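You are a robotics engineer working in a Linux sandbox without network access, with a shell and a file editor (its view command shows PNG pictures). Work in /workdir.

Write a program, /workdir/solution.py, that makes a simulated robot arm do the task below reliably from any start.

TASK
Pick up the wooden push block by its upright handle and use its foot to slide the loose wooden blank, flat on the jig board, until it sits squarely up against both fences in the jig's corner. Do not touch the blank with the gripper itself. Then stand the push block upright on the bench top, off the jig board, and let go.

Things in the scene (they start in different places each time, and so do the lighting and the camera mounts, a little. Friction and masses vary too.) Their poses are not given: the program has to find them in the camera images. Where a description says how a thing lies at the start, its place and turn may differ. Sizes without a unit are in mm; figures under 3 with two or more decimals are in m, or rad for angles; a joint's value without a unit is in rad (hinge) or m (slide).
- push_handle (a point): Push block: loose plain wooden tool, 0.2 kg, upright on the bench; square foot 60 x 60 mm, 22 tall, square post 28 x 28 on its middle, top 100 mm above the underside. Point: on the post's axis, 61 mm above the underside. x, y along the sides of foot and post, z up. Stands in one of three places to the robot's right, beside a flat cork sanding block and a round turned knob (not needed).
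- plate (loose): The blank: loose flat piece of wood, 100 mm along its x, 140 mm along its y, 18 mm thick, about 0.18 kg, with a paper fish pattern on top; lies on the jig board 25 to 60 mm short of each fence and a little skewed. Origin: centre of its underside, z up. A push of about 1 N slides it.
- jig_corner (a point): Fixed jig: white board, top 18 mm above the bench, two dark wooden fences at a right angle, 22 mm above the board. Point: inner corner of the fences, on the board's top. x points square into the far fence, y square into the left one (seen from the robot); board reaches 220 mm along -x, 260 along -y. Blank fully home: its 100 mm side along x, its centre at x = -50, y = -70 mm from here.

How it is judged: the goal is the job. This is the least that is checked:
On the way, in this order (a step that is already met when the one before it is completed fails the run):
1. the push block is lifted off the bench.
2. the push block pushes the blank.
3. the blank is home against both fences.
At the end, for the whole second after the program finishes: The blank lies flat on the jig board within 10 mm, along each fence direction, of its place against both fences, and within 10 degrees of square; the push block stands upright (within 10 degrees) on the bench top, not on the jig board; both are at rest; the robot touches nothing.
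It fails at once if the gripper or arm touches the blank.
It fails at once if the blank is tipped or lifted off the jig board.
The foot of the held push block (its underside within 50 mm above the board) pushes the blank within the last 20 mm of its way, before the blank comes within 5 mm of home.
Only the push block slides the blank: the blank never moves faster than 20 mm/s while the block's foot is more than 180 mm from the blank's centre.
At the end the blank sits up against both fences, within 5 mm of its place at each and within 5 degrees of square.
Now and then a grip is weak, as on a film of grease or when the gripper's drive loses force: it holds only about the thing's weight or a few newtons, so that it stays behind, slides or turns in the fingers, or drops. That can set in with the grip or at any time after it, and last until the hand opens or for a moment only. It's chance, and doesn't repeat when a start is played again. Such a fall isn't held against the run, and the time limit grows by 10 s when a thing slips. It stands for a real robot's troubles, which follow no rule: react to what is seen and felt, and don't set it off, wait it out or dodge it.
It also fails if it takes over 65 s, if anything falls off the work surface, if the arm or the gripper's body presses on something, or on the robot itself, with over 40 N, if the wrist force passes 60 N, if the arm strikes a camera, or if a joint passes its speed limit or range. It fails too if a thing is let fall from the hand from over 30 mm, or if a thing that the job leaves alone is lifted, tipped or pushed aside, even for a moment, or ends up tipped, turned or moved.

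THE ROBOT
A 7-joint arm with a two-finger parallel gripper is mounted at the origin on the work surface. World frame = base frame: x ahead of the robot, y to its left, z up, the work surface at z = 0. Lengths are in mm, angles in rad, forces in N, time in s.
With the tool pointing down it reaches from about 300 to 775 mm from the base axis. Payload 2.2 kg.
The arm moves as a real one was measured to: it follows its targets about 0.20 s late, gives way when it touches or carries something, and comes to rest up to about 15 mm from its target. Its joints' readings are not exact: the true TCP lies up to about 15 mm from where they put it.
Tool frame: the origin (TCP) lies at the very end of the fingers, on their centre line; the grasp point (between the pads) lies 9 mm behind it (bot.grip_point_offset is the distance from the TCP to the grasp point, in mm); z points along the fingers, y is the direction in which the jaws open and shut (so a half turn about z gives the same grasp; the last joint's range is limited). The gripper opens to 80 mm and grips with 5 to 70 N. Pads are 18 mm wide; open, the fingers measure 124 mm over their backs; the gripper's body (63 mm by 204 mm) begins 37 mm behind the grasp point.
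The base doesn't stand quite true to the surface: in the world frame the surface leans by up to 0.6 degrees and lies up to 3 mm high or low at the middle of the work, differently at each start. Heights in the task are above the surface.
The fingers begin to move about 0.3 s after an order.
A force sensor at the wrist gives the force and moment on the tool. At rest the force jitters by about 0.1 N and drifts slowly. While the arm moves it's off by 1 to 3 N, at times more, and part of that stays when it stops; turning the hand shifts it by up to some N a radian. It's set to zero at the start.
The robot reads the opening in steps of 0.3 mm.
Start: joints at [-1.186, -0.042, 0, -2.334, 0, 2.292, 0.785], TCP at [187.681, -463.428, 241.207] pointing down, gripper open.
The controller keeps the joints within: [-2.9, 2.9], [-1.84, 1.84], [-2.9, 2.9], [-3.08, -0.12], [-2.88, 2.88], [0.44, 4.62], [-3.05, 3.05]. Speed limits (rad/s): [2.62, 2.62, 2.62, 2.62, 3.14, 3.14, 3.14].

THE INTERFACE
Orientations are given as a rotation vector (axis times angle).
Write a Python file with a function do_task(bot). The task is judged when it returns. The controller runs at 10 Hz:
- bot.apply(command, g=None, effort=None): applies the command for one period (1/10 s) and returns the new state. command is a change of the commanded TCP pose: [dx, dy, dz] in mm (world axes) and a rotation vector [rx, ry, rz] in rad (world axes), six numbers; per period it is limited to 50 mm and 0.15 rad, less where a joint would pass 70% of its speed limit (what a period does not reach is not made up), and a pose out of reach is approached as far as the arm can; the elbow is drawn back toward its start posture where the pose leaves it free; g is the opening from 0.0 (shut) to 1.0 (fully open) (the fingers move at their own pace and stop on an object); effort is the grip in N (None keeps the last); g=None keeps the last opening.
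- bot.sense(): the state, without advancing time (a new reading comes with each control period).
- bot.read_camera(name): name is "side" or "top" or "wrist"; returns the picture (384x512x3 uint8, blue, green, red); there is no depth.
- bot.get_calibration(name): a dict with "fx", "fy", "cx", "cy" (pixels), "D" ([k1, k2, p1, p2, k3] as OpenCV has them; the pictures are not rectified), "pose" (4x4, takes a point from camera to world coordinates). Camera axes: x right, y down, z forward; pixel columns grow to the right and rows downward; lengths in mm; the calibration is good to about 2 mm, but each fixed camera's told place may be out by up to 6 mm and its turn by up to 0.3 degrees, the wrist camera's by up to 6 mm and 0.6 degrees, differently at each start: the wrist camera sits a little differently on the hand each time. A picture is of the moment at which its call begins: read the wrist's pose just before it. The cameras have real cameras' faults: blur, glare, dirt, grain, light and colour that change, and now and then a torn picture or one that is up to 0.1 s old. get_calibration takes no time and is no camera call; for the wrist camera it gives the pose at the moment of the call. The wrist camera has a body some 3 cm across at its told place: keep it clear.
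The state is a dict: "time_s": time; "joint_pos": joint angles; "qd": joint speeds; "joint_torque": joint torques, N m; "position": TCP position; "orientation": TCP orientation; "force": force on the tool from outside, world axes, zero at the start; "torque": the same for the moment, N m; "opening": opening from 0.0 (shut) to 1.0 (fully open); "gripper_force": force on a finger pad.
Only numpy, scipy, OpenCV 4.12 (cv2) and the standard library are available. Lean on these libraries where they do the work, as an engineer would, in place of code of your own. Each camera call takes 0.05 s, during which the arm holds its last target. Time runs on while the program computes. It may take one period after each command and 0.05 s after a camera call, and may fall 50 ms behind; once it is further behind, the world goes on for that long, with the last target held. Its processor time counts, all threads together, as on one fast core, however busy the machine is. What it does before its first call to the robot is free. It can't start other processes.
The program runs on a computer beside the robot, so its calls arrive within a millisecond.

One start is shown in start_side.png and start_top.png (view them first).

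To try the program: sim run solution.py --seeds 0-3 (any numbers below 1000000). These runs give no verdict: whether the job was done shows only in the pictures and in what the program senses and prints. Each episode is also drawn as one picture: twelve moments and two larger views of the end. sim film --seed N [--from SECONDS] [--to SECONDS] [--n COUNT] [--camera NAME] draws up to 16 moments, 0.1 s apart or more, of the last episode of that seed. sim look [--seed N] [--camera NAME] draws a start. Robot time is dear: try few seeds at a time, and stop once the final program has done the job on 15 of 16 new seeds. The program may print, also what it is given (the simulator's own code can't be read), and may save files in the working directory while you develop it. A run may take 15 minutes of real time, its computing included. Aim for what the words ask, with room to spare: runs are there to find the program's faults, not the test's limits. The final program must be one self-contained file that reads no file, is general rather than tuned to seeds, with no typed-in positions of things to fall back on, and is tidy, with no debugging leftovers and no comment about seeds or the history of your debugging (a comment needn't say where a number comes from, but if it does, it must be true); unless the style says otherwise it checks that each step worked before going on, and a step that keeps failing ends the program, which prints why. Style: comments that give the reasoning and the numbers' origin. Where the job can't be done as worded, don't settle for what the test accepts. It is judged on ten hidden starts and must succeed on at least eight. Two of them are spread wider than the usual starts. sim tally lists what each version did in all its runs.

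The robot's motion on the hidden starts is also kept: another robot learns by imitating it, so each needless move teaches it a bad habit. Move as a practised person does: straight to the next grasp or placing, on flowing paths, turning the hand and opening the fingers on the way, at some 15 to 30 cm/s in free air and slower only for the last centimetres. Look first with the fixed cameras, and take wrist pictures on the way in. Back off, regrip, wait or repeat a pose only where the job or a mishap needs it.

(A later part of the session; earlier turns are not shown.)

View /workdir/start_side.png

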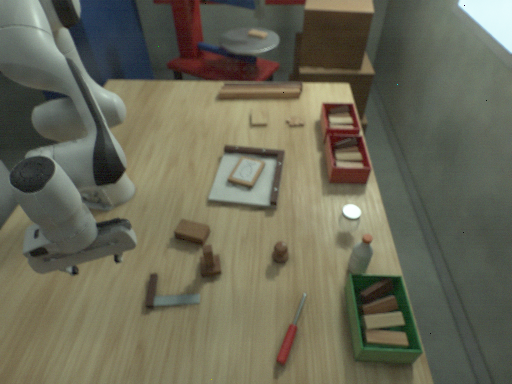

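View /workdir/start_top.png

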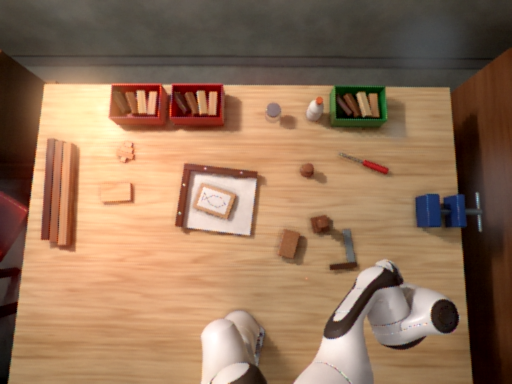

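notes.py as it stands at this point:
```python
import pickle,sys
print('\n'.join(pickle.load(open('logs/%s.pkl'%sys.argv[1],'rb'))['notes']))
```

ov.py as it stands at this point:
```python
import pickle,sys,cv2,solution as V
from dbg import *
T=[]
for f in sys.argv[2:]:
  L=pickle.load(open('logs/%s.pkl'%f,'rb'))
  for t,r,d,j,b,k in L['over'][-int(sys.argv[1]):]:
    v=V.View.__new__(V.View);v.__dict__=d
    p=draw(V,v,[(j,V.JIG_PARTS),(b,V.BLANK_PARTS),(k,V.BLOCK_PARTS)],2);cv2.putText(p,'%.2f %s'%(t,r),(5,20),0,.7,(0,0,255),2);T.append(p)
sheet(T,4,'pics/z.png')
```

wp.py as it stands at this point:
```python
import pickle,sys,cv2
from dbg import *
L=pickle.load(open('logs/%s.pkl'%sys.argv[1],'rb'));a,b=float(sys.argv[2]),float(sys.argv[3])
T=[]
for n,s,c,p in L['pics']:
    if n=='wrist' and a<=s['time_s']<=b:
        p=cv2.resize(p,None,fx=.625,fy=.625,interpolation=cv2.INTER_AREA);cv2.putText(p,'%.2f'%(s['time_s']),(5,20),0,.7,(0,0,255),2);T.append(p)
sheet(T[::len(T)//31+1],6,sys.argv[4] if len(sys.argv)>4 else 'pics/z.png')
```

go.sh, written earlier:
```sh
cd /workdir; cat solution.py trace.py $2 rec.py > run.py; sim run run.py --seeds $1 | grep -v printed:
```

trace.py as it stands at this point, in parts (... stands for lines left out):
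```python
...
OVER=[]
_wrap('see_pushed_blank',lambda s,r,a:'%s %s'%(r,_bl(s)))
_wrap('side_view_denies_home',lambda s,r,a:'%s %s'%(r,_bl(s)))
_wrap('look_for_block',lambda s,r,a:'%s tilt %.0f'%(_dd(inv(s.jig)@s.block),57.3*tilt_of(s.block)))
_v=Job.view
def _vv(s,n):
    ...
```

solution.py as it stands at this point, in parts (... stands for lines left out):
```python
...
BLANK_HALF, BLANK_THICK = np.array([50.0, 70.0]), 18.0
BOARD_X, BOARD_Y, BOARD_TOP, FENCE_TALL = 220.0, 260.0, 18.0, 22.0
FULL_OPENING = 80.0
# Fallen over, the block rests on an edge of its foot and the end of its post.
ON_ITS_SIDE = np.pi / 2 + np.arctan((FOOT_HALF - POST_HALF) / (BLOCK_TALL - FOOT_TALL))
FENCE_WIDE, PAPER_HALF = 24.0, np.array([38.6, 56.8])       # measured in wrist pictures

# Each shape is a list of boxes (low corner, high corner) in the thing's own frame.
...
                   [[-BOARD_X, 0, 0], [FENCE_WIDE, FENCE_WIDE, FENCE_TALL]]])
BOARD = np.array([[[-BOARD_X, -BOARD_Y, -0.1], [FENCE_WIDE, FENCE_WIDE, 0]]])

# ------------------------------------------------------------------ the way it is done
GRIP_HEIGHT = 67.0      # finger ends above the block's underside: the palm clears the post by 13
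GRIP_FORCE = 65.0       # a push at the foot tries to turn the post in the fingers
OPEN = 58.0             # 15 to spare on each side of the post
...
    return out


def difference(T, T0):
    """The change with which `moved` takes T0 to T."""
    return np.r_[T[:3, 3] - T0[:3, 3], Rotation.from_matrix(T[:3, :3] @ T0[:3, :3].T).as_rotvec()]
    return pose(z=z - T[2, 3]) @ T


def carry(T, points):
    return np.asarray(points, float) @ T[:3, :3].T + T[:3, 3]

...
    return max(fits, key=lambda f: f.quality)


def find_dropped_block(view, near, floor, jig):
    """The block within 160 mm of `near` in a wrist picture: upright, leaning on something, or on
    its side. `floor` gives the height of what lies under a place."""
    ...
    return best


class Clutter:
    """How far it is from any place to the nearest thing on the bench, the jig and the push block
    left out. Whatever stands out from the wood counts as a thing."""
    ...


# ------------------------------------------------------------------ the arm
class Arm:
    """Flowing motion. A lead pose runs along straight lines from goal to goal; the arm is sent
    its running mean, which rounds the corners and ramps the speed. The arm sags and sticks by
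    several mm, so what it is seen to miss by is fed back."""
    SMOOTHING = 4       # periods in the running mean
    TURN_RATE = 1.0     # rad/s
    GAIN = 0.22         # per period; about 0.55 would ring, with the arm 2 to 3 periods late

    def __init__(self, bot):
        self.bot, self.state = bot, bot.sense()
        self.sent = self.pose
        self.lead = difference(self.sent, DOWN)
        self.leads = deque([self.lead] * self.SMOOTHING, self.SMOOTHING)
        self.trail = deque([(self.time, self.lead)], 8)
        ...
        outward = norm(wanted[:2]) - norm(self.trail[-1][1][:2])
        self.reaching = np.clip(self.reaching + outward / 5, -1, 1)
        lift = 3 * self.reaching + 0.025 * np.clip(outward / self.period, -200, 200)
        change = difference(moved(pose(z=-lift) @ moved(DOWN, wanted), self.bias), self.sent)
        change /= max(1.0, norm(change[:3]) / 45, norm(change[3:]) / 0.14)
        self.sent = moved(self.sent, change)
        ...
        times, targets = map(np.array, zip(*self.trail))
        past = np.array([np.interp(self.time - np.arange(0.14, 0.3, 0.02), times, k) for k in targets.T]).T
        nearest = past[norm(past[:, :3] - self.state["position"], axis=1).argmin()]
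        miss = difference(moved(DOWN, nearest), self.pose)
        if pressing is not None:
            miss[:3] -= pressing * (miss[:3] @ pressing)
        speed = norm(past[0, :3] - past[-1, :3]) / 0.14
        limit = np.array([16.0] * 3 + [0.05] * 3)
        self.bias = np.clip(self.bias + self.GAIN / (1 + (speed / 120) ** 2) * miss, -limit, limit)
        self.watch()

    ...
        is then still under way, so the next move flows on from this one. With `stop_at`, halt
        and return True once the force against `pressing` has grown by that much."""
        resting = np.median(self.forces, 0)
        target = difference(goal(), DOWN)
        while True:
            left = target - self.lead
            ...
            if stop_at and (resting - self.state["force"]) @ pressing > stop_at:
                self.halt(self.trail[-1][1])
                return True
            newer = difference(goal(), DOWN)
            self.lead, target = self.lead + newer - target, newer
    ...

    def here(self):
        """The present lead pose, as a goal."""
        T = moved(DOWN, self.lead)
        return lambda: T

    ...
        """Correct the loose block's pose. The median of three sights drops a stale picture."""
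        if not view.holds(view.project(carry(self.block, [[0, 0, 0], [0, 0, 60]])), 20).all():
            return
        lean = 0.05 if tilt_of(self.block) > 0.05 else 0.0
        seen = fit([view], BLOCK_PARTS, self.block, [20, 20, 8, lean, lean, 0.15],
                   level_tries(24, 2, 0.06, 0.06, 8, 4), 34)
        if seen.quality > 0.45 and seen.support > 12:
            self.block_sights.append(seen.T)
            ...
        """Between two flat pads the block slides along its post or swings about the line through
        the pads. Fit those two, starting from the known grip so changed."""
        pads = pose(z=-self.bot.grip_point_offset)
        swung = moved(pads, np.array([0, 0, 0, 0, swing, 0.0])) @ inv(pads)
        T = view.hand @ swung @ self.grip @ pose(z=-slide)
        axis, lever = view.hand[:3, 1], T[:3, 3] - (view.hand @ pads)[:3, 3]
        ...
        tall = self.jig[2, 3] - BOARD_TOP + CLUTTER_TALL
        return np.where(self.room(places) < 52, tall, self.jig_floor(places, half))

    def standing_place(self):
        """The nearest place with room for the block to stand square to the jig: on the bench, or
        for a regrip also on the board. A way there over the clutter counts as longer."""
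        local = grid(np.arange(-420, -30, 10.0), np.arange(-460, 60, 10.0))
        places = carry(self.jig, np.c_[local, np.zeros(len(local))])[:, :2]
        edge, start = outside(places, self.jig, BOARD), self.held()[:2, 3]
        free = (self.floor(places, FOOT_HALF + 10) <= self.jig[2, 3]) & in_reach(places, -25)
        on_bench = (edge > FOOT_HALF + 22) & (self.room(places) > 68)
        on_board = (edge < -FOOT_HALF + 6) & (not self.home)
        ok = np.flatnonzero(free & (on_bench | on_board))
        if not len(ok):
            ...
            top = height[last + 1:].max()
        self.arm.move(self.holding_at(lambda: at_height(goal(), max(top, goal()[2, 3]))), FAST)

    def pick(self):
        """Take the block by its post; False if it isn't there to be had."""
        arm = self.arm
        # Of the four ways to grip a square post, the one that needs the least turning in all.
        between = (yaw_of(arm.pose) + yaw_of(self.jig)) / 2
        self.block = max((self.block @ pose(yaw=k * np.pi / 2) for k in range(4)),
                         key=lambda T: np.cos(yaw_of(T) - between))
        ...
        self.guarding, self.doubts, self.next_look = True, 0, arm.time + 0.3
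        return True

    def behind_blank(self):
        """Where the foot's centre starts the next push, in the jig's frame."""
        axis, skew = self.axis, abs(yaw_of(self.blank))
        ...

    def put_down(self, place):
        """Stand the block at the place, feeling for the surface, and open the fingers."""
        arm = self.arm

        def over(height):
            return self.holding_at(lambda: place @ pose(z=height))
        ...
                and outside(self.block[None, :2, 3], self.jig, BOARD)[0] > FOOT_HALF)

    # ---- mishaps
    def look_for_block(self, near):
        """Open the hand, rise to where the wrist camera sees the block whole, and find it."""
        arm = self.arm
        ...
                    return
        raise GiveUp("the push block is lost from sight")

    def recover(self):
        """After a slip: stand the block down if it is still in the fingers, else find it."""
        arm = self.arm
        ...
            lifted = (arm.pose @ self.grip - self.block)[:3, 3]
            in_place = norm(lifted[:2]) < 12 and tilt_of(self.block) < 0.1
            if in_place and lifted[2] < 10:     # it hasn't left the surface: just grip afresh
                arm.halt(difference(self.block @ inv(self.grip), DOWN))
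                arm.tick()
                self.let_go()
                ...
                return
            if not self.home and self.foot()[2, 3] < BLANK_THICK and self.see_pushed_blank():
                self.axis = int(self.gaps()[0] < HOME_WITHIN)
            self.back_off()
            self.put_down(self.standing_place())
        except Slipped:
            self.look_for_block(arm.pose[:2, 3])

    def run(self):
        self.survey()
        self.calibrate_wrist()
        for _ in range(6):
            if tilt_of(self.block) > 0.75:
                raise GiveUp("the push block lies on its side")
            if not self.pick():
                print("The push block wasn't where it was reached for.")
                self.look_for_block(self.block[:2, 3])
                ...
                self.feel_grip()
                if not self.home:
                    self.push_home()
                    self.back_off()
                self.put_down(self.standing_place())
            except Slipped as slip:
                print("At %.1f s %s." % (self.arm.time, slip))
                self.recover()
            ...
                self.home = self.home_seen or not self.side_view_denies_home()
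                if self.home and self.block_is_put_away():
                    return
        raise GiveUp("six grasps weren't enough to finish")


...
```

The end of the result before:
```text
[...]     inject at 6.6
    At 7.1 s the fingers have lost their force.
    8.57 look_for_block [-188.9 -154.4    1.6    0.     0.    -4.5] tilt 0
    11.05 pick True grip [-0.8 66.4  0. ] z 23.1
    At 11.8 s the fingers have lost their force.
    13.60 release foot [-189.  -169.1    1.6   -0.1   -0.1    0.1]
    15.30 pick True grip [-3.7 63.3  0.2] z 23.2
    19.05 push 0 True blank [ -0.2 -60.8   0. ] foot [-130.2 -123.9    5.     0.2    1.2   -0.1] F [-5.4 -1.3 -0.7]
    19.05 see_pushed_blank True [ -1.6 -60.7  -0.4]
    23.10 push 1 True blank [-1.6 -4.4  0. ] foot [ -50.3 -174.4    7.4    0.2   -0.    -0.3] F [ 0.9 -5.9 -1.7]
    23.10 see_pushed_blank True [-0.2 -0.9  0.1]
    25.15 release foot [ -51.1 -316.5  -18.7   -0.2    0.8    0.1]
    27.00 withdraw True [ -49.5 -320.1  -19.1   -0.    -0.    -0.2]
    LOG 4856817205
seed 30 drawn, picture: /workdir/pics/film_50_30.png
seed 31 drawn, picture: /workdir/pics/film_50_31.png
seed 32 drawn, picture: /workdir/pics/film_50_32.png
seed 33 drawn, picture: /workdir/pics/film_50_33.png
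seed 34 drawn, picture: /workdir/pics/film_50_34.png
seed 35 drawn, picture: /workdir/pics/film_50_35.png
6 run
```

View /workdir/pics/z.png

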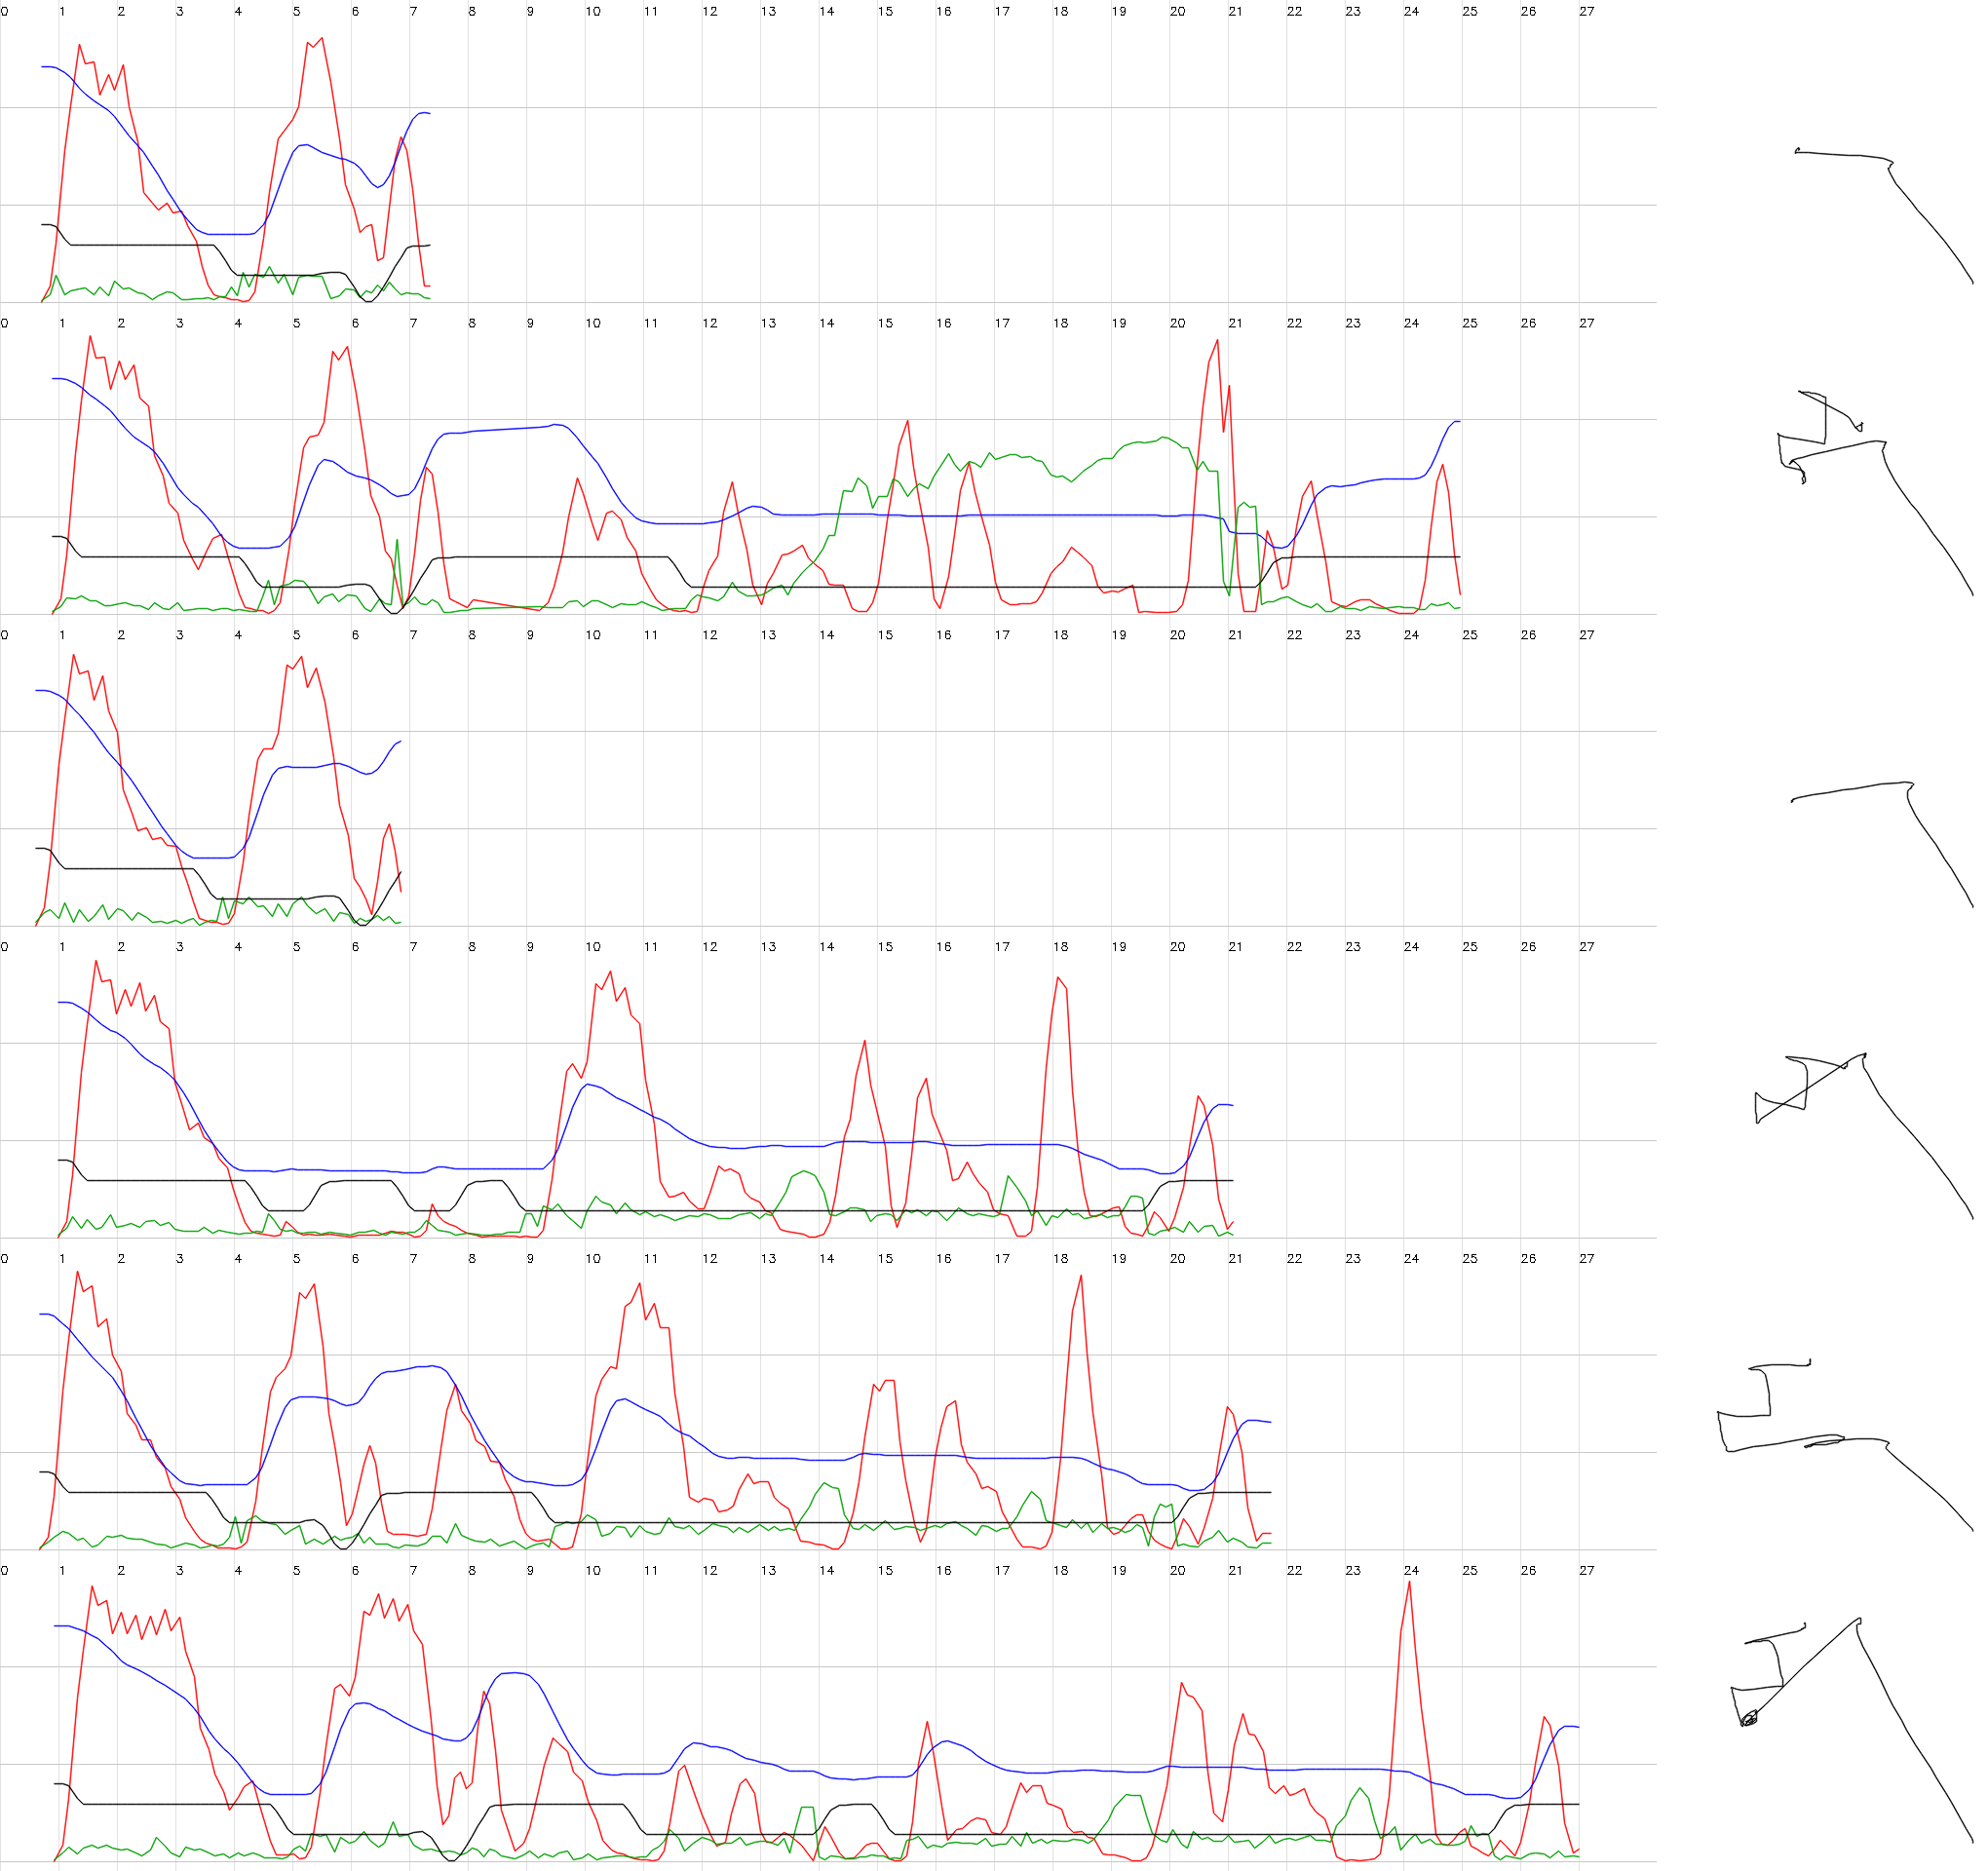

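```bash
cd /workdir; python3 notes.py 4834960901 | awk '$1>7 && $1<13.2' | cut -c1-130; python3 ov.py 1 4801399488 4800237084;cp pics/z.png pics/z3.png; python3 wp.py 4834960901 7.5 25 pics/z2.png; python3 ov.py 7 4834960901; python3 -c "
import cv2,numpy as np;cv2.imwrite('/workdir/pics/z.png',np.vstack([cv2.imread('/workdir/pics/z3.png'),cv2.imread('/workdir/pics/z.png')]))"
```

View /workdir/pics/z.png

```text
8.09 look_for_block [-189.9 -184.4    7.3   22.1    1.5 -158.8] tilt 16 cpu 1188
9.23 see_block 1 [454.5 -48.   28.7   1.2 -15.7  19.3] hand [ 61.   18.4 152.1] cpu 16
9.48 see_block 2 [454.3 -48.5  28.6   1.  -15.7  19.8] hand [ 61.3  15.2 155.5] cpu 12
9.73 see_block 3 [452.2 -48.7  27.5   0.6 -16.   18.8] hand [ 45.    5.1 156.1] cpu 12
9.98 see_block 4 [451.8 -47.8  26.7   0.7 -17.3  19.2] hand [ 16.7  -1.3 146.4] cpu 12
10.23 see_block 5 [451.9 -47.2  25.5   0.4 -16.   19.9] hand [  3.8   3.2 132.1] cpu 16
10.48 see_block 6 [450.9 -47.   27.    0.3 -16.3  19.8] hand [ -2.9   7.4 107.6] cpu 16
10.73 see_block 7 [449.8 -48.3  33.4  -0.1 -15.8  18.9] hand [-5.3  5.3 85. ] cpu 12
10.98 see_block 8 [448.9 -47.4  24.6  -1.3  -7.4  19.4] hand [-1.1  3.9 71.5] cpu 8
11.83 pick True grip [-1.7 67.3 -0.3] z 27.0 cpu 197
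12.13 find_in_hand [-2.6 -0.4 69.7  0.1 -1.1  0. ] 0.61 17 d 3 cpu 7
12.13 see_work 2 [650.9 130.2  22.7  -1.1] bl [-36.4 -56.3  -9.3] foot [-192.4 -183.3    6.9   -0.5  -14.6   18.5] cpu 15
12.38 find_in_hand [-2.4 -0.3 70.6  0.1 -0.9 -0. ] 0.62 18 d 3 cpu 8
12.38 see_work 3 [650.9 131.1  21.2  -0.9] bl [-36.3 -55.6  -9.2] foot [-190.5 -167.1    8.6   -0.6  -10.7   13.6] cpu 26
12.63 find_in_hand [-2.8 -0.3 69.8  0.1 -1.2 -0. ] 0.64 18 d 3 cpu 8
12.63 see_work 4 [653.2 133.4  24.   -0.9] bl [-38.5 -57.4  -9.2] foot [-190.9 -138.2   15.     0.1   -4.8    6.9] cpu 27
12.78 come_down_behind_blank heights [21.  21.2 24. ] cpu 125
12.88 find_in_hand [-2.9 -0.4 70.5  0.1 -1.2 -0. ] 0.61 17 d 3 cpu 8
```

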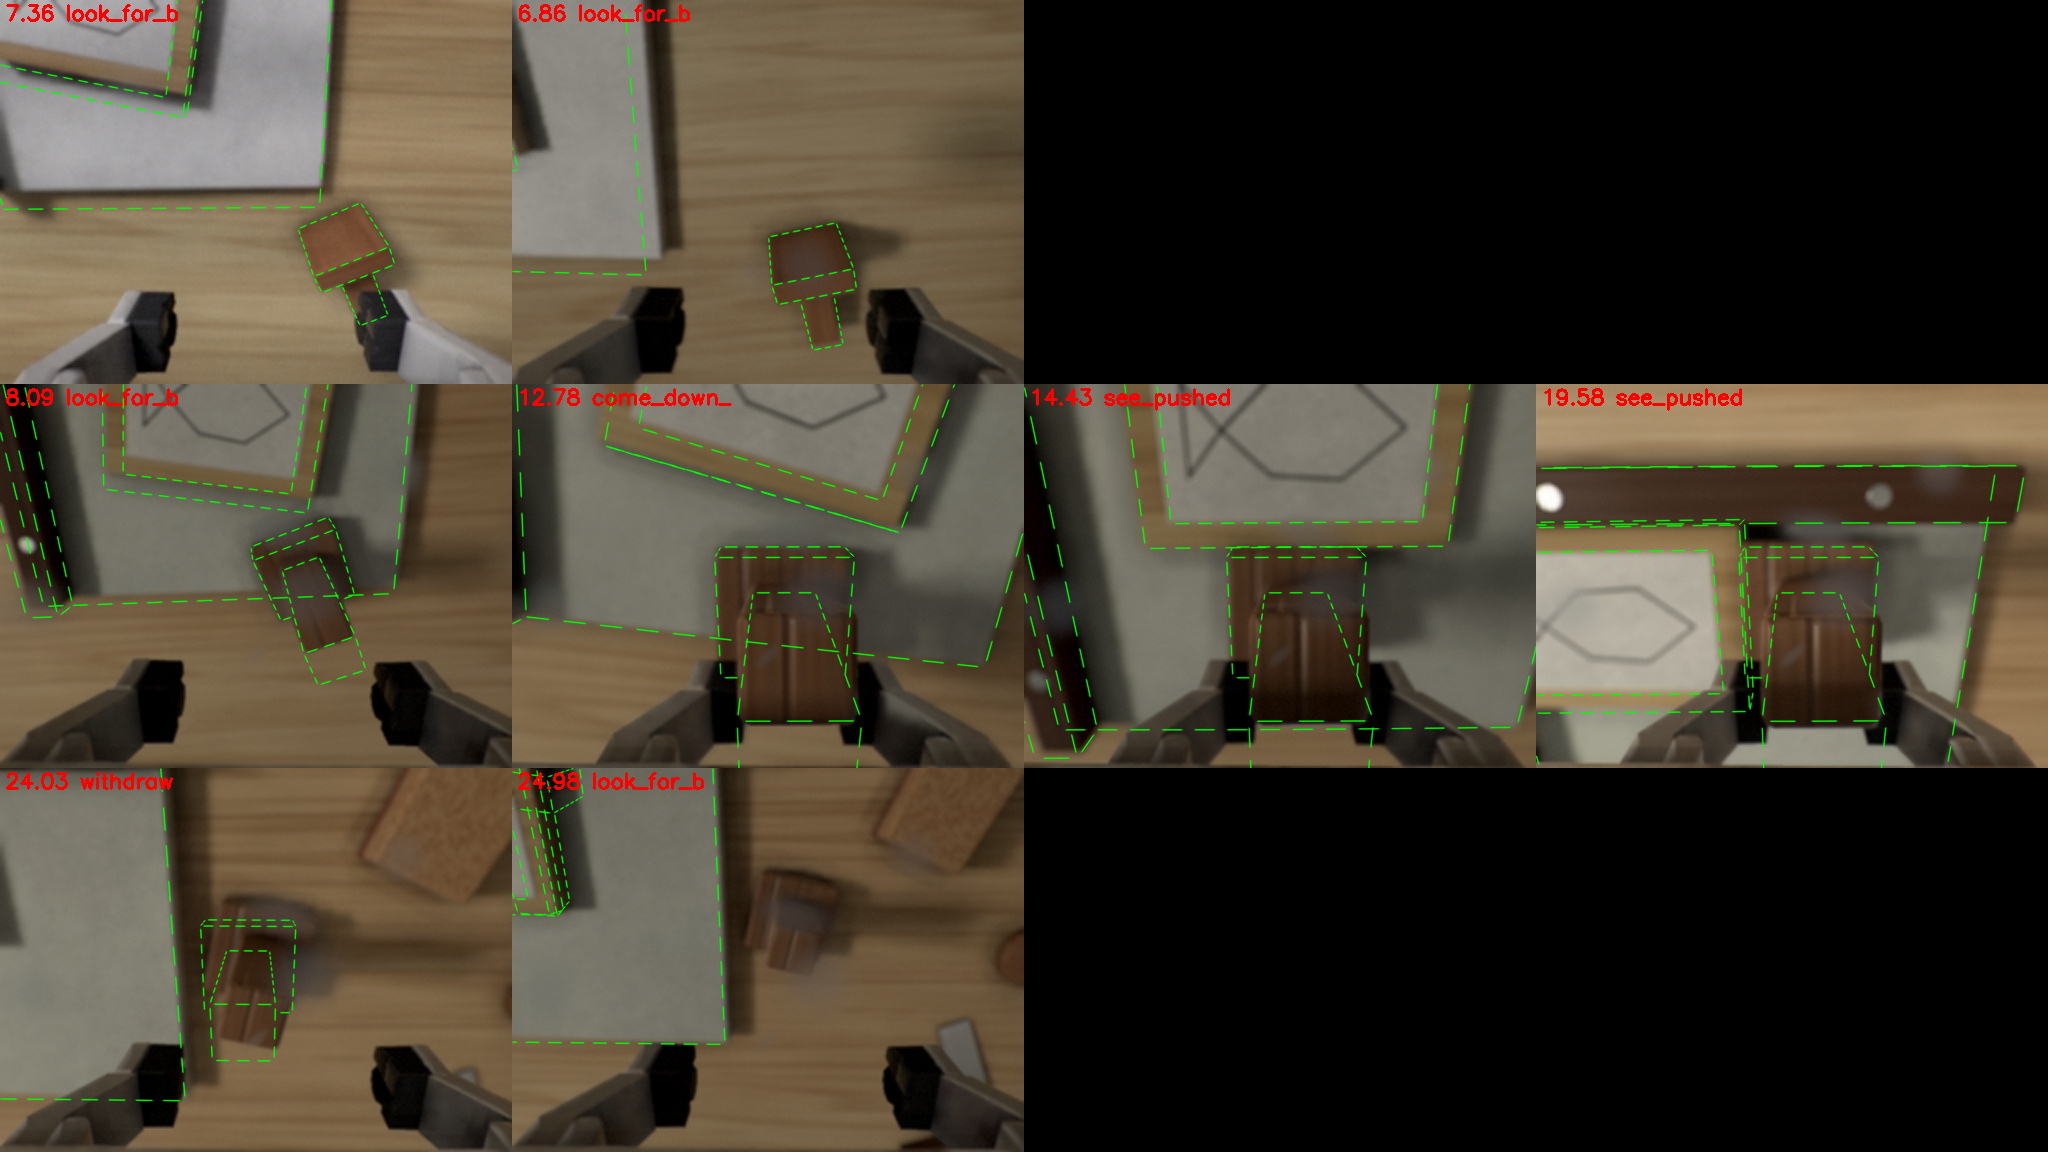

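```bash
cd /workdir; python3 - <<'E'
s=open('solution.py').read()
def rep(a,b,n=1):
    global s
    assert s.count(a)==n,(s.count(a),a); s=s.replace(a,b)
def cut(a,b,new):
    global s
    i=s.index(a);j=s.index(b,i);s=s[:i]+new+s[j:]
rep('''def difference(T, T0):''','''def pitched(angle):
    return moved(np.eye(4), np.array([0, 0, 0, 0, angle, 0.0]))


def difference(T, T0):''')
rep("swung = moved(pads, np.array([0, 0, 0, 0, swing, 0.0])) @ inv(pads)","swung = pads @ pitched(swing) @ inv(pads)")
cut("def find_dropped_block","class Clutter",'''def find_dropped_block(views, near, jig, floor, misfit, attitudes):
    """The block within 160 mm of `near` in wrist pictures, as (merit, pose). `floor` gives the
    height of what lies under a place, and `misfit` the mm by which a pose floats or sinks in."""
    view, side = views[-1], span(160, 5)
    places = near + grid(side, side)
    middles = np.c_[places, floor(places) + 35]         # 35: about the block's centre of mass
    uv, brown = view.project(middles), view.feature(BROWN)
    score = np.tanh(2 * (sample(brown, uv[None])[0] - np.median(brown)))
    score[~view.holds(uv) | ray_hits(view.eye, middles, jig, FENCES, -1e4)
          | ray_hits(view.eye, middles, view.hand, view.hand_shape, -1e4)] = 0
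    score = cv2.GaussianBlur(score.reshape(len(side), -1), (0, 0), 3.5)
    tops = np.flatnonzero((score == maximum_filter(score, 9)) & (score > 0.1))
    tops = tops[np.argsort(norm(places[tops] - near, axis=1) / 400 - score.flat[tops])[:3]]

    best = 0.0, None
    for i in tops:
        for tilt, give, handicap in attitudes:
            for yaw in np.arange(0, 2 * np.pi if tilt else np.pi / 2, 0.3):
                seen = fit(views, BLOCK_PARTS, pose(*middles[i], yaw) @ pitched(tilt) @ pose(z=-35),
                           [25, 25, 12, give, give, 0.15], level_tries(27, 3, rise=10, rise_step=10), 40)
                merit = (seen.quality * min(seen.support / (13 * len(views)), 1) - handicap
                         - 0.015 * max(misfit(seen.T) - 8, 0))
                if merit > best[0]:
                    best = merit, seen.T
        if best[0] > 0.65:
            break
    return best


''')
rep('''# Fallen over, the block rests on an edge of its foot and the end of its post.
ON_ITS_SIDE = np.pi / 2 + np.arctan((FOOT_HALF - POST_HALF) / (BLOCK_TALL - FOOT_TALL))
''','')
rep('''# ------------------------------------------------------------------ the way it is done
''','''# How a dropped block may rest: its tilt, how much that may differ, and a handicap, because a
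# pose with more freedom fits any picture a little better. On its side it rests on an edge of
# its foot and on the end of its post.
UPRIGHT = 0.0, 0.0, 0.0
LEANING = 0.35, 0.12, 0.08
ON_ITS_SIDE = np.pi / 2 + np.arctan((FOOT_HALF - POST_HALF) / (BLOCK_TALL - FOOT_TALL)), 0.1, 0.03

# ------------------------------------------------------------------ the way it is done
''')
# lead coordinates
rep('''class Arm:
''','''def workable_yaw(yaw, position):
    """The yaw, unwrapped as the last joint's range has it: with the hand down, that allows from
    2.27 rad to the right of straight out from the base to 3.84 to the left."""
    middle = np.arctan2(position[1], position[0]) + np.pi / 4
    return middle + (yaw - middle + np.pi) % (2 * np.pi) - np.pi


def to_coordinates(hand):
    """Six numbers in which a straight line is a sensible move: position, tilt (two), yaw."""
    axis = np.cross([0, 0, -1], hand[:3, 2])
    tilt = axis * np.arccos(np.clip(-hand[2, 2], -1, 1)) / max(norm(axis), 1e-9)
    yaw = yaw_of(moved(hand, np.r_[0, 0, 0, -tilt]))
    return np.r_[hand[:3, 3], tilt[:2], workable_yaw(yaw, hand[:3, 3])]


def to_hand(c):
    return moved(pose(*c[:3], c[5]) @ DOWN, np.r_[0, 0, 0, c[3:5], 0])


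class Arm:
''')
rep("difference(self.sent, DOWN)","to_coordinates(self.sent)")
rep("moved(DOWN, wanted)","to_hand(wanted)")
rep("moved(DOWN, nearest)","to_hand(nearest)")
rep("difference(goal(), DOWN)","to_coordinates(goal())",3)
rep("moved(DOWN, self.lead)","to_hand(self.lead)")
rep("arm.halt(difference(self.block @ inv(self.grip), DOWN))","arm.halt(to_coordinates(self.block @ inv(self.grip)))")
rep('''            miss[:3] -= pressing * (miss[:3] @ pressing)
''','''            miss[:3] -= pressing * (miss[:3] @ pressing)
        if self.state["force"][2] > 3.5 and (pressing is None or abs(pressing[2]) < 0.5):
            miss[2] = max(miss[2], 1.0)     # dragging on a surface: ease off, don't bear down
''')
rep("TURN_RATE = 1.0     # rad/s","TURN_RATE = 0.9     # rad/s: under 0.15 rad even in a period with a picture")
cut("    def pick(self):","    def behind_blank",'''    def grasp(self, hand, depth, gap):
        """Close the fingers on the post, with the hand at `hand` in the block's frame, where
        they reach `depth` past the post's nearest face. False if it isn't there to be had."""
        arm = self.arm

        def short_by(distance):
            return lambda: self.block @ hand @ pose(z=-distance)

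        there, waiting = short_by(0), arm.here()
        arm.gap, self.block_sights, self.on_view = gap, [], self.see_block
        off = arm.off(there())
        if norm(off[:2]) > 12 or -off[2] > depth:
            waiting = short_by(depth + 18)
            arm.move(short_by(np.clip(-off[2], depth + 18, depth + 65)), FAST)
            arm.move(waiting, NEAR)
        # The fingers go down beside the post only once the wrist camera has it.
        if not arm.stay(waiting, self.block_is_certain, 2.0):
            return False
        tips = carry(there(), grid([-10, 0, 10], np.outer([-1, 1], [gap / 2, gap / 2 + 15]).ravel(), [0]))
        low = tips[tips[:, 2] < self.jig[2, 3] + BLANK_THICK + 3, :2]
        if len(low) and outside(low, self.jig @ self.blank, BLANK).min() < 4:
            raise GiveUp("the push block lies where the fingers would touch the blank")
        if arm.move(there, 90, there()[:3, 2], 8.0):
            return False
        # They start 0.3 s late, so they get their order while the hand is still settling.
        arm.stay(there, lambda: norm(arm.off(there()) / [4, 4, 14]) < 1, 1.5)
        arm.gap, self.on_view = 0.0, None
        arm.stay(there, lambda: arm.opening < 2 * POST_HALF + 1.5, 1.2)
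        arm.stay(there, lambda: arm.state["gripper_force"] > 0.9 * GRIP_FORCE, 0.25)
        if not self.holding():
            return False
        # The pads centre the post and square it up; the rest stays as it was.
        self.grip = moved(inv(hand), difference(inv(arm.pose) @ self.block, inv(hand)) * [1, 0, 1, 0, 1, 0])
        return True

    def pick(self):
        """Take the standing block by its post, from above."""
        # Of the four ways to grip a square post, the one that needs the least turning in all.
        between = (self.arm.lead[5] + yaw_of(self.jig)) / 2
        self.block = max(quarter_turns(self.block), key=lambda T: np.cos(yaw_of(T) - between))
        if not self.grasp(pose(z=GRIP_HEIGHT) @ DOWN, BLOCK_TALL - GRIP_HEIGHT, OPEN):
            return False
        if self.first_place is None:    # the bench under the block is a first guess for the board
            self.first_place = self.block
            self.board_heights.append(self.block[2, 3] + BOARD_TOP)
            self.jig = at_height(self.jig, self.board_heights[0])
        self.guarding, self.doubts, self.next_look = True, 0, self.arm.time + 0.3
        return True

''')
rep('''def carry(T, points):''','''def quarter_turns(T):
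    return [T @ pose(yaw=k * np.pi / 2) for k in range(4)]


def carry(T, points):''')
cut("    def look_for_block","    def recover(self):",'''    def misfit(self, block):
        """By how many mm a pose of the block floats above, or sinks into, what is under it."""
        corners = carry(block, np.vstack([grid(*box.T) for box in BLOCK]))
        return max((corners[:, 2] - self.floor(corners[:, :2], 12)).min(),
                   (self.jig_floor(corners[:, :2], -12) - corners[:, 2]).max())

    def look_for_block(self, near):
        """Open the hand, rise to where the wrist camera sees the block whole, and find it. One
        picture will do if it plainly stands; how it leans or lies takes two, from two places."""
        arm, bench = self.arm, self.jig[2, 3] - BOARD_TOP
        self.grip, self.guarding, self.on_view, arm.gap = None, False, None, OPEN
        clear = at_height(arm.here()(), max(arm.lead[2], bench + BLOCK_TALL + 55))
        arm.move(lambda: clear, NEAR)
        self.lookouts, any_way = [], (UPRIGHT, ON_ITS_SIDE, LEANING)
        for shift, attitudes, enough in (([-15, 0, 190], [UPRIGHT], 0.62), ([-55, 50, 200], any_way, 0.42),
                                         ([0, -50, 260], any_way, 0.36)):
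            lookout = pose(*near, bench, np.arctan2(near[1], near[0])) @ pose(*shift) @ DOWN
            arm.move(lambda: lookout, FAST)
            arm.stay(lambda: lookout, lambda: norm(arm.off(lookout)) < 6 and norm(arm.state["qd"]) < 0.1, 1.5)
            self.lookouts.append(self.view("wrist"))
            merit, block = find_dropped_block(self.lookouts[-2:], near, self.jig, self.jig_floor, self.misfit, attitudes)
            if merit > enough:
                self.block = block if tilt_of(block) > 0.1 else pose(*block[:3, 3], yaw_of(block))
                return
        raise GiveUp("the push block is lost from sight")

    def stand_up(self):
        """Stand a fallen block on its foot. It is gripped across the post from above, the camera
        toward the post's end, and set down on the robot's side of the jig with the fingers
        pointing at the base. It is let go 0.3 rad short of upright, which keeps the wrist over
        the fences; it rights itself from up to 0.74 rad (foot 30, centre of mass 33 high)."""
        arm = self.arm
        self.block = max(quarter_turns(self.block), key=lambda T: T[2, 0])
        across = pose(-self.bot.grip_point_offset, 0, 74) @ pitched(-np.pi / 2)
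        if not self.grasp(across, 2 * POST_HALF, OPEN - 8):
            return
        place = self.standing_place(carry(self.jig, [-BOARD_X - 65, -BOARD_Y / 2, 0])[:2], False)
        landing = place @ pose(z=FOOT_HALF * np.sin(0.3)) @ pitched(-0.3) @ inv(self.grip)
        high, lifted = place[2, 3] + 190, arm.here()()     # the block hangs up to 85 below the TCP
        arm.move(lambda: at_height(lifted, high), 0.8 * FAST)
        arm.move(lambda: at_height(landing, high), FAST)
        arm.stay(arm.here(), lambda: norm(difference(arm.pose, arm.here()()) / ([30] * 3 + [0.2] * 3)) < 1, 1.5)
        arm.move(lambda: pose(z=15) @ landing, NEAR)
        arm.stay(arm.here(), lambda: arm.pose[2, 3] < landing[2, 3] + 25, 1.5)
        arm.move(lambda: pose(z=-22) @ landing, FEELING, -UP, TOUCH_FORCE)
        self.block = place
        self.let_go()
        backed = arm.here()() @ pose(z=-40)
        arm.move(lambda: backed, NEAR)

''')
rep('''        lean = 0.05 if tilt_of(self.block) > 0.05 else 0.0
        seen = fit([view], BLOCK_PARTS, self.block, [20, 20, 8, lean, lean, 0.15],
''','''        lean = 0.015 if tilt_of(self.block) > 0.05 else 0.0
        seen = fit([view], BLOCK_PARTS, self.block, [20, 20, 8, lean, lean, 0.15],
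''')
s=s.replace("self.lookouts","views")
rep('''    def standing_place(self):
        """The nearest place with room for the block to stand square to the jig: on the bench, or
        for a regrip also on the board. A way there over the clutter counts as longer."""''','''    def standing_place(self, start, board_too):
        """The place nearest to `start` with room for the block to stand square to the jig, on
        the bench or, for a regrip, the board too. A way over the clutter counts as longer."""''')
rep("edge, start = outside(places, self.jig, BOARD), self.held()[:2, 3]","edge = outside(places, self.jig, BOARD)")
rep("& (not self.home)","& board_too")
rep('''            self.back_off()
            self.put_down(self.standing_place())
        except Slipped:
            self.look_for_block(arm.pose[:2, 3])''','''            self.back_off()
            self.put_down(self.standing_place(self.held()[:2, 3], not self.home))
        except Slipped:
            self.look_for_block((slipped_at + arm.pose[:2, 3]) / 2)''')
rep('''        arm = self.arm
        self.guarding, self.on_view = False, None
        try:''','''        arm, slipped_at = self.arm, self.arm.pose[:2, 3]
        self.guarding, self.on_view = False, None
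        try:''')
cut("        for _ in range(6):\n            if tilt_of","            if not self.pick():",'''        for _ in range(7):
            if tilt_of(self.block) > 0.9:
                print("The push block has fallen over.")
                try:
                    self.stand_up()
                    self.look_for_block(self.block[:2, 3])
                except Slipped:
                    self.look_for_block(self.arm.pose[:2, 3])
                if self.home and self.block_is_put_away():
                    return
                continue
''')
rep("                self.put_down(self.standing_place())","                self.put_down(self.standing_place(self.held()[:2, 3], False))")
rep("six grasps","seven grasps")
open('solution.py','w').write(s)
E
cat >> trace.py <<'E'
_fd=find_dropped_block
def find_dropped_block(*a):
    r=_fd(*a);print('   search %.2f'%r[0],None if r[1] is None else '%s tilt %.0f'%(r[1][:3,3],57.3*tilt_of(r[1])));return r
_wrap('grasp',lambda s,r,a:'%s %s'%(r,np.round(s.arm.state['joint_pos'],1)) if a[2]<OPEN or not r else None)
_wrap('stand_up',lambda s,r,a:'%s'%np.round(s.arm.state['joint_pos'],1))
E
sed -i 's/LO,HI=.*/LO,HI=1.05,1.25/' inj.py; sh go.sh 30-32 inj.py > out.txt; grep -v -e survey -e come_down out.txt | cut -c1-150
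```

```text
seed 30: stopped at 45.63 s: the arm or the gripper's body pressed on something with over 40 N (45.63 s, 1.82 s of it while the program computed)
  peaks (forces smoothed over 0.04 s; joint_speed as a share of its limit): {'wrist_N': 2.96, 'joint_speed': 0.71}
    4.08 pick True grip [-1.1 65.9  0.1] z 3.3
    inject at 5.2
    At 5.6 s the fingers have lost their force.
       search 0.49 [371.8 -95.8   5.3] tilt 0
       search 0.70 [393.1 -93.   34. ] tilt 106
    8.53 look_for_block [-263.5 -260.6   12.7  139.4    8.5 -105.5] tilt 106
    The push block has fallen over.
    16.29 grasp False [ 1.9 -0.1 -2.3 -3.  -0.1  3.3 -2.9]
    16.29 stand_up [ 1.9 -0.1 -2.3 -3.  -0.1  3.3 -2.9]
       search 0.29 [375.9 -91.   11.1] tilt 0
       search 0.68 [393.  -92.4  36.1] tilt 105
    24.74 look_for_block [-263.5 -260.1   14.9  139.3    9.  -106.3] tilt 105
    The push block has fallen over.
    32.49 grasp False [ 1.9 -0.2 -2.4 -3.  -0.4  3.3 -2.7]
    32.49 stand_up [ 1.9 -0.2 -2.4 -3.  -0.4  3.3 -2.7]
       search 0.24 [ 379.6 -100.7   10.6] tilt 0
       search 0.71 [394. -91.  37.] tilt 106
    40.94 look_for_block [-262.5 -258.8   15.7  139.7    9.5 -106.2] tilt 106
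    The push block has fallen over.
    LOG 5092678336
seed 31: ran (27.61 s, 2.01 s of it while the program computed)
  peaks (forces smoothed over 0.04 s; joint_speed as a share of its limit): {'wrist_N': 8.01, 'joint_speed': 0.68}
    4.22 pick True grip [-2.4 65.5 -0.2] z 2.8
    inject at 5.4
    At 5.8 s the fingers have lost their force.
       search 0.50 [467.1 -63.   32.3] tilt 0
       search 0.32 [441.  -54.8  23.7] tilt 0
       search 0.61 [469.4 -67.2  23. ] tilt 20
    10.64 look_for_block [-178.7 -199.9    2.1  -28.6    4.   158.7] tilt 20
    15.01 pick True grip [-3.6 66.9 -0.3] z 31.8
    18.21 push 0 True blank [ -3.3 -58.1   0. ] foot [-133.3 -123.6    4.9   -0.4    1.1   -0. ] F [-5.9  0.1 -0.3]
    18.21 see_pushed_blank True [ -2.1 -54.   -0.5]
    22.21 push 1 True blank [-2.1 -2.1  0. ] foot [ -50.7 -172.1    7.2   -0.6    0.2   -0.2] F [-2.1 -6.7 -0.9]
    22.21 see_pushed_blank True [-2.  -0.1  0.7]
    24.66 release foot [-111.6 -317.5  -17.     0.1   -0.3    0.1]
    26.26 withdraw True [-110.9 -320.1  -22.8   -0.     0.    -2.3]
    LOG 5079540982
seed 32: ran (24.73 s, 0.68 s of it while the program computed)
  peaks (forces smoothed over 0.04 s; joint_speed as a share of its limit): {'wrist_N': 7.24, 'joint_speed': 0.21}
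    4.03 pick True grip [-1.8 64.3  0.2] z 6.0
    inject at 5.1
    At 5.6 s the fingers have lost their force.
       search 0.61 [ 412.5 -146.3   -2.5] tilt 0
       search 0.49 [ 416.4 -145.     2.7] tilt 0
    8.07 look_for_block [-113.9 -480.2  -21.3   -0.    -0.    84.3] tilt 0
    11.08 pick True grip [-1.5 67.7 -0. ] z 4.2
    15.68 push 0 True blank [ -2.6 -24.7   0. ] foot [-132.6  -88.6    4.5   -0.5    0.2    0.2] F [-4.9  0.4 -1.1]
    15.68 see_pushed_blank True [ -3.6 -24.8  -0.5]
    19.33 push 1 True blank [-3.6 -1.1 -0.2] foot [ -51.2 -171.1    6.4   -0.1    0.3    0.3] F [-0.8 -4.6 -1. ]
    19.33 see_pushed_blank True [-1.  -1.2 -0.2]
    21.68 release foot [ -52.3 -319.1  -18.6    0.1   -0.3    0.1]
    23.43 withdraw True [ -51.  -320.3  -18.4    0.    -0.    -0.8]
    LOG 5073352554
seed 30 drawn, picture: /workdir/pics/film_53_30.png
seed 31 drawn, picture: /workdir/pics/film_53_31.png
seed 32 drawn, picture: /workdir/pics/film_53_32.png
3 run
```

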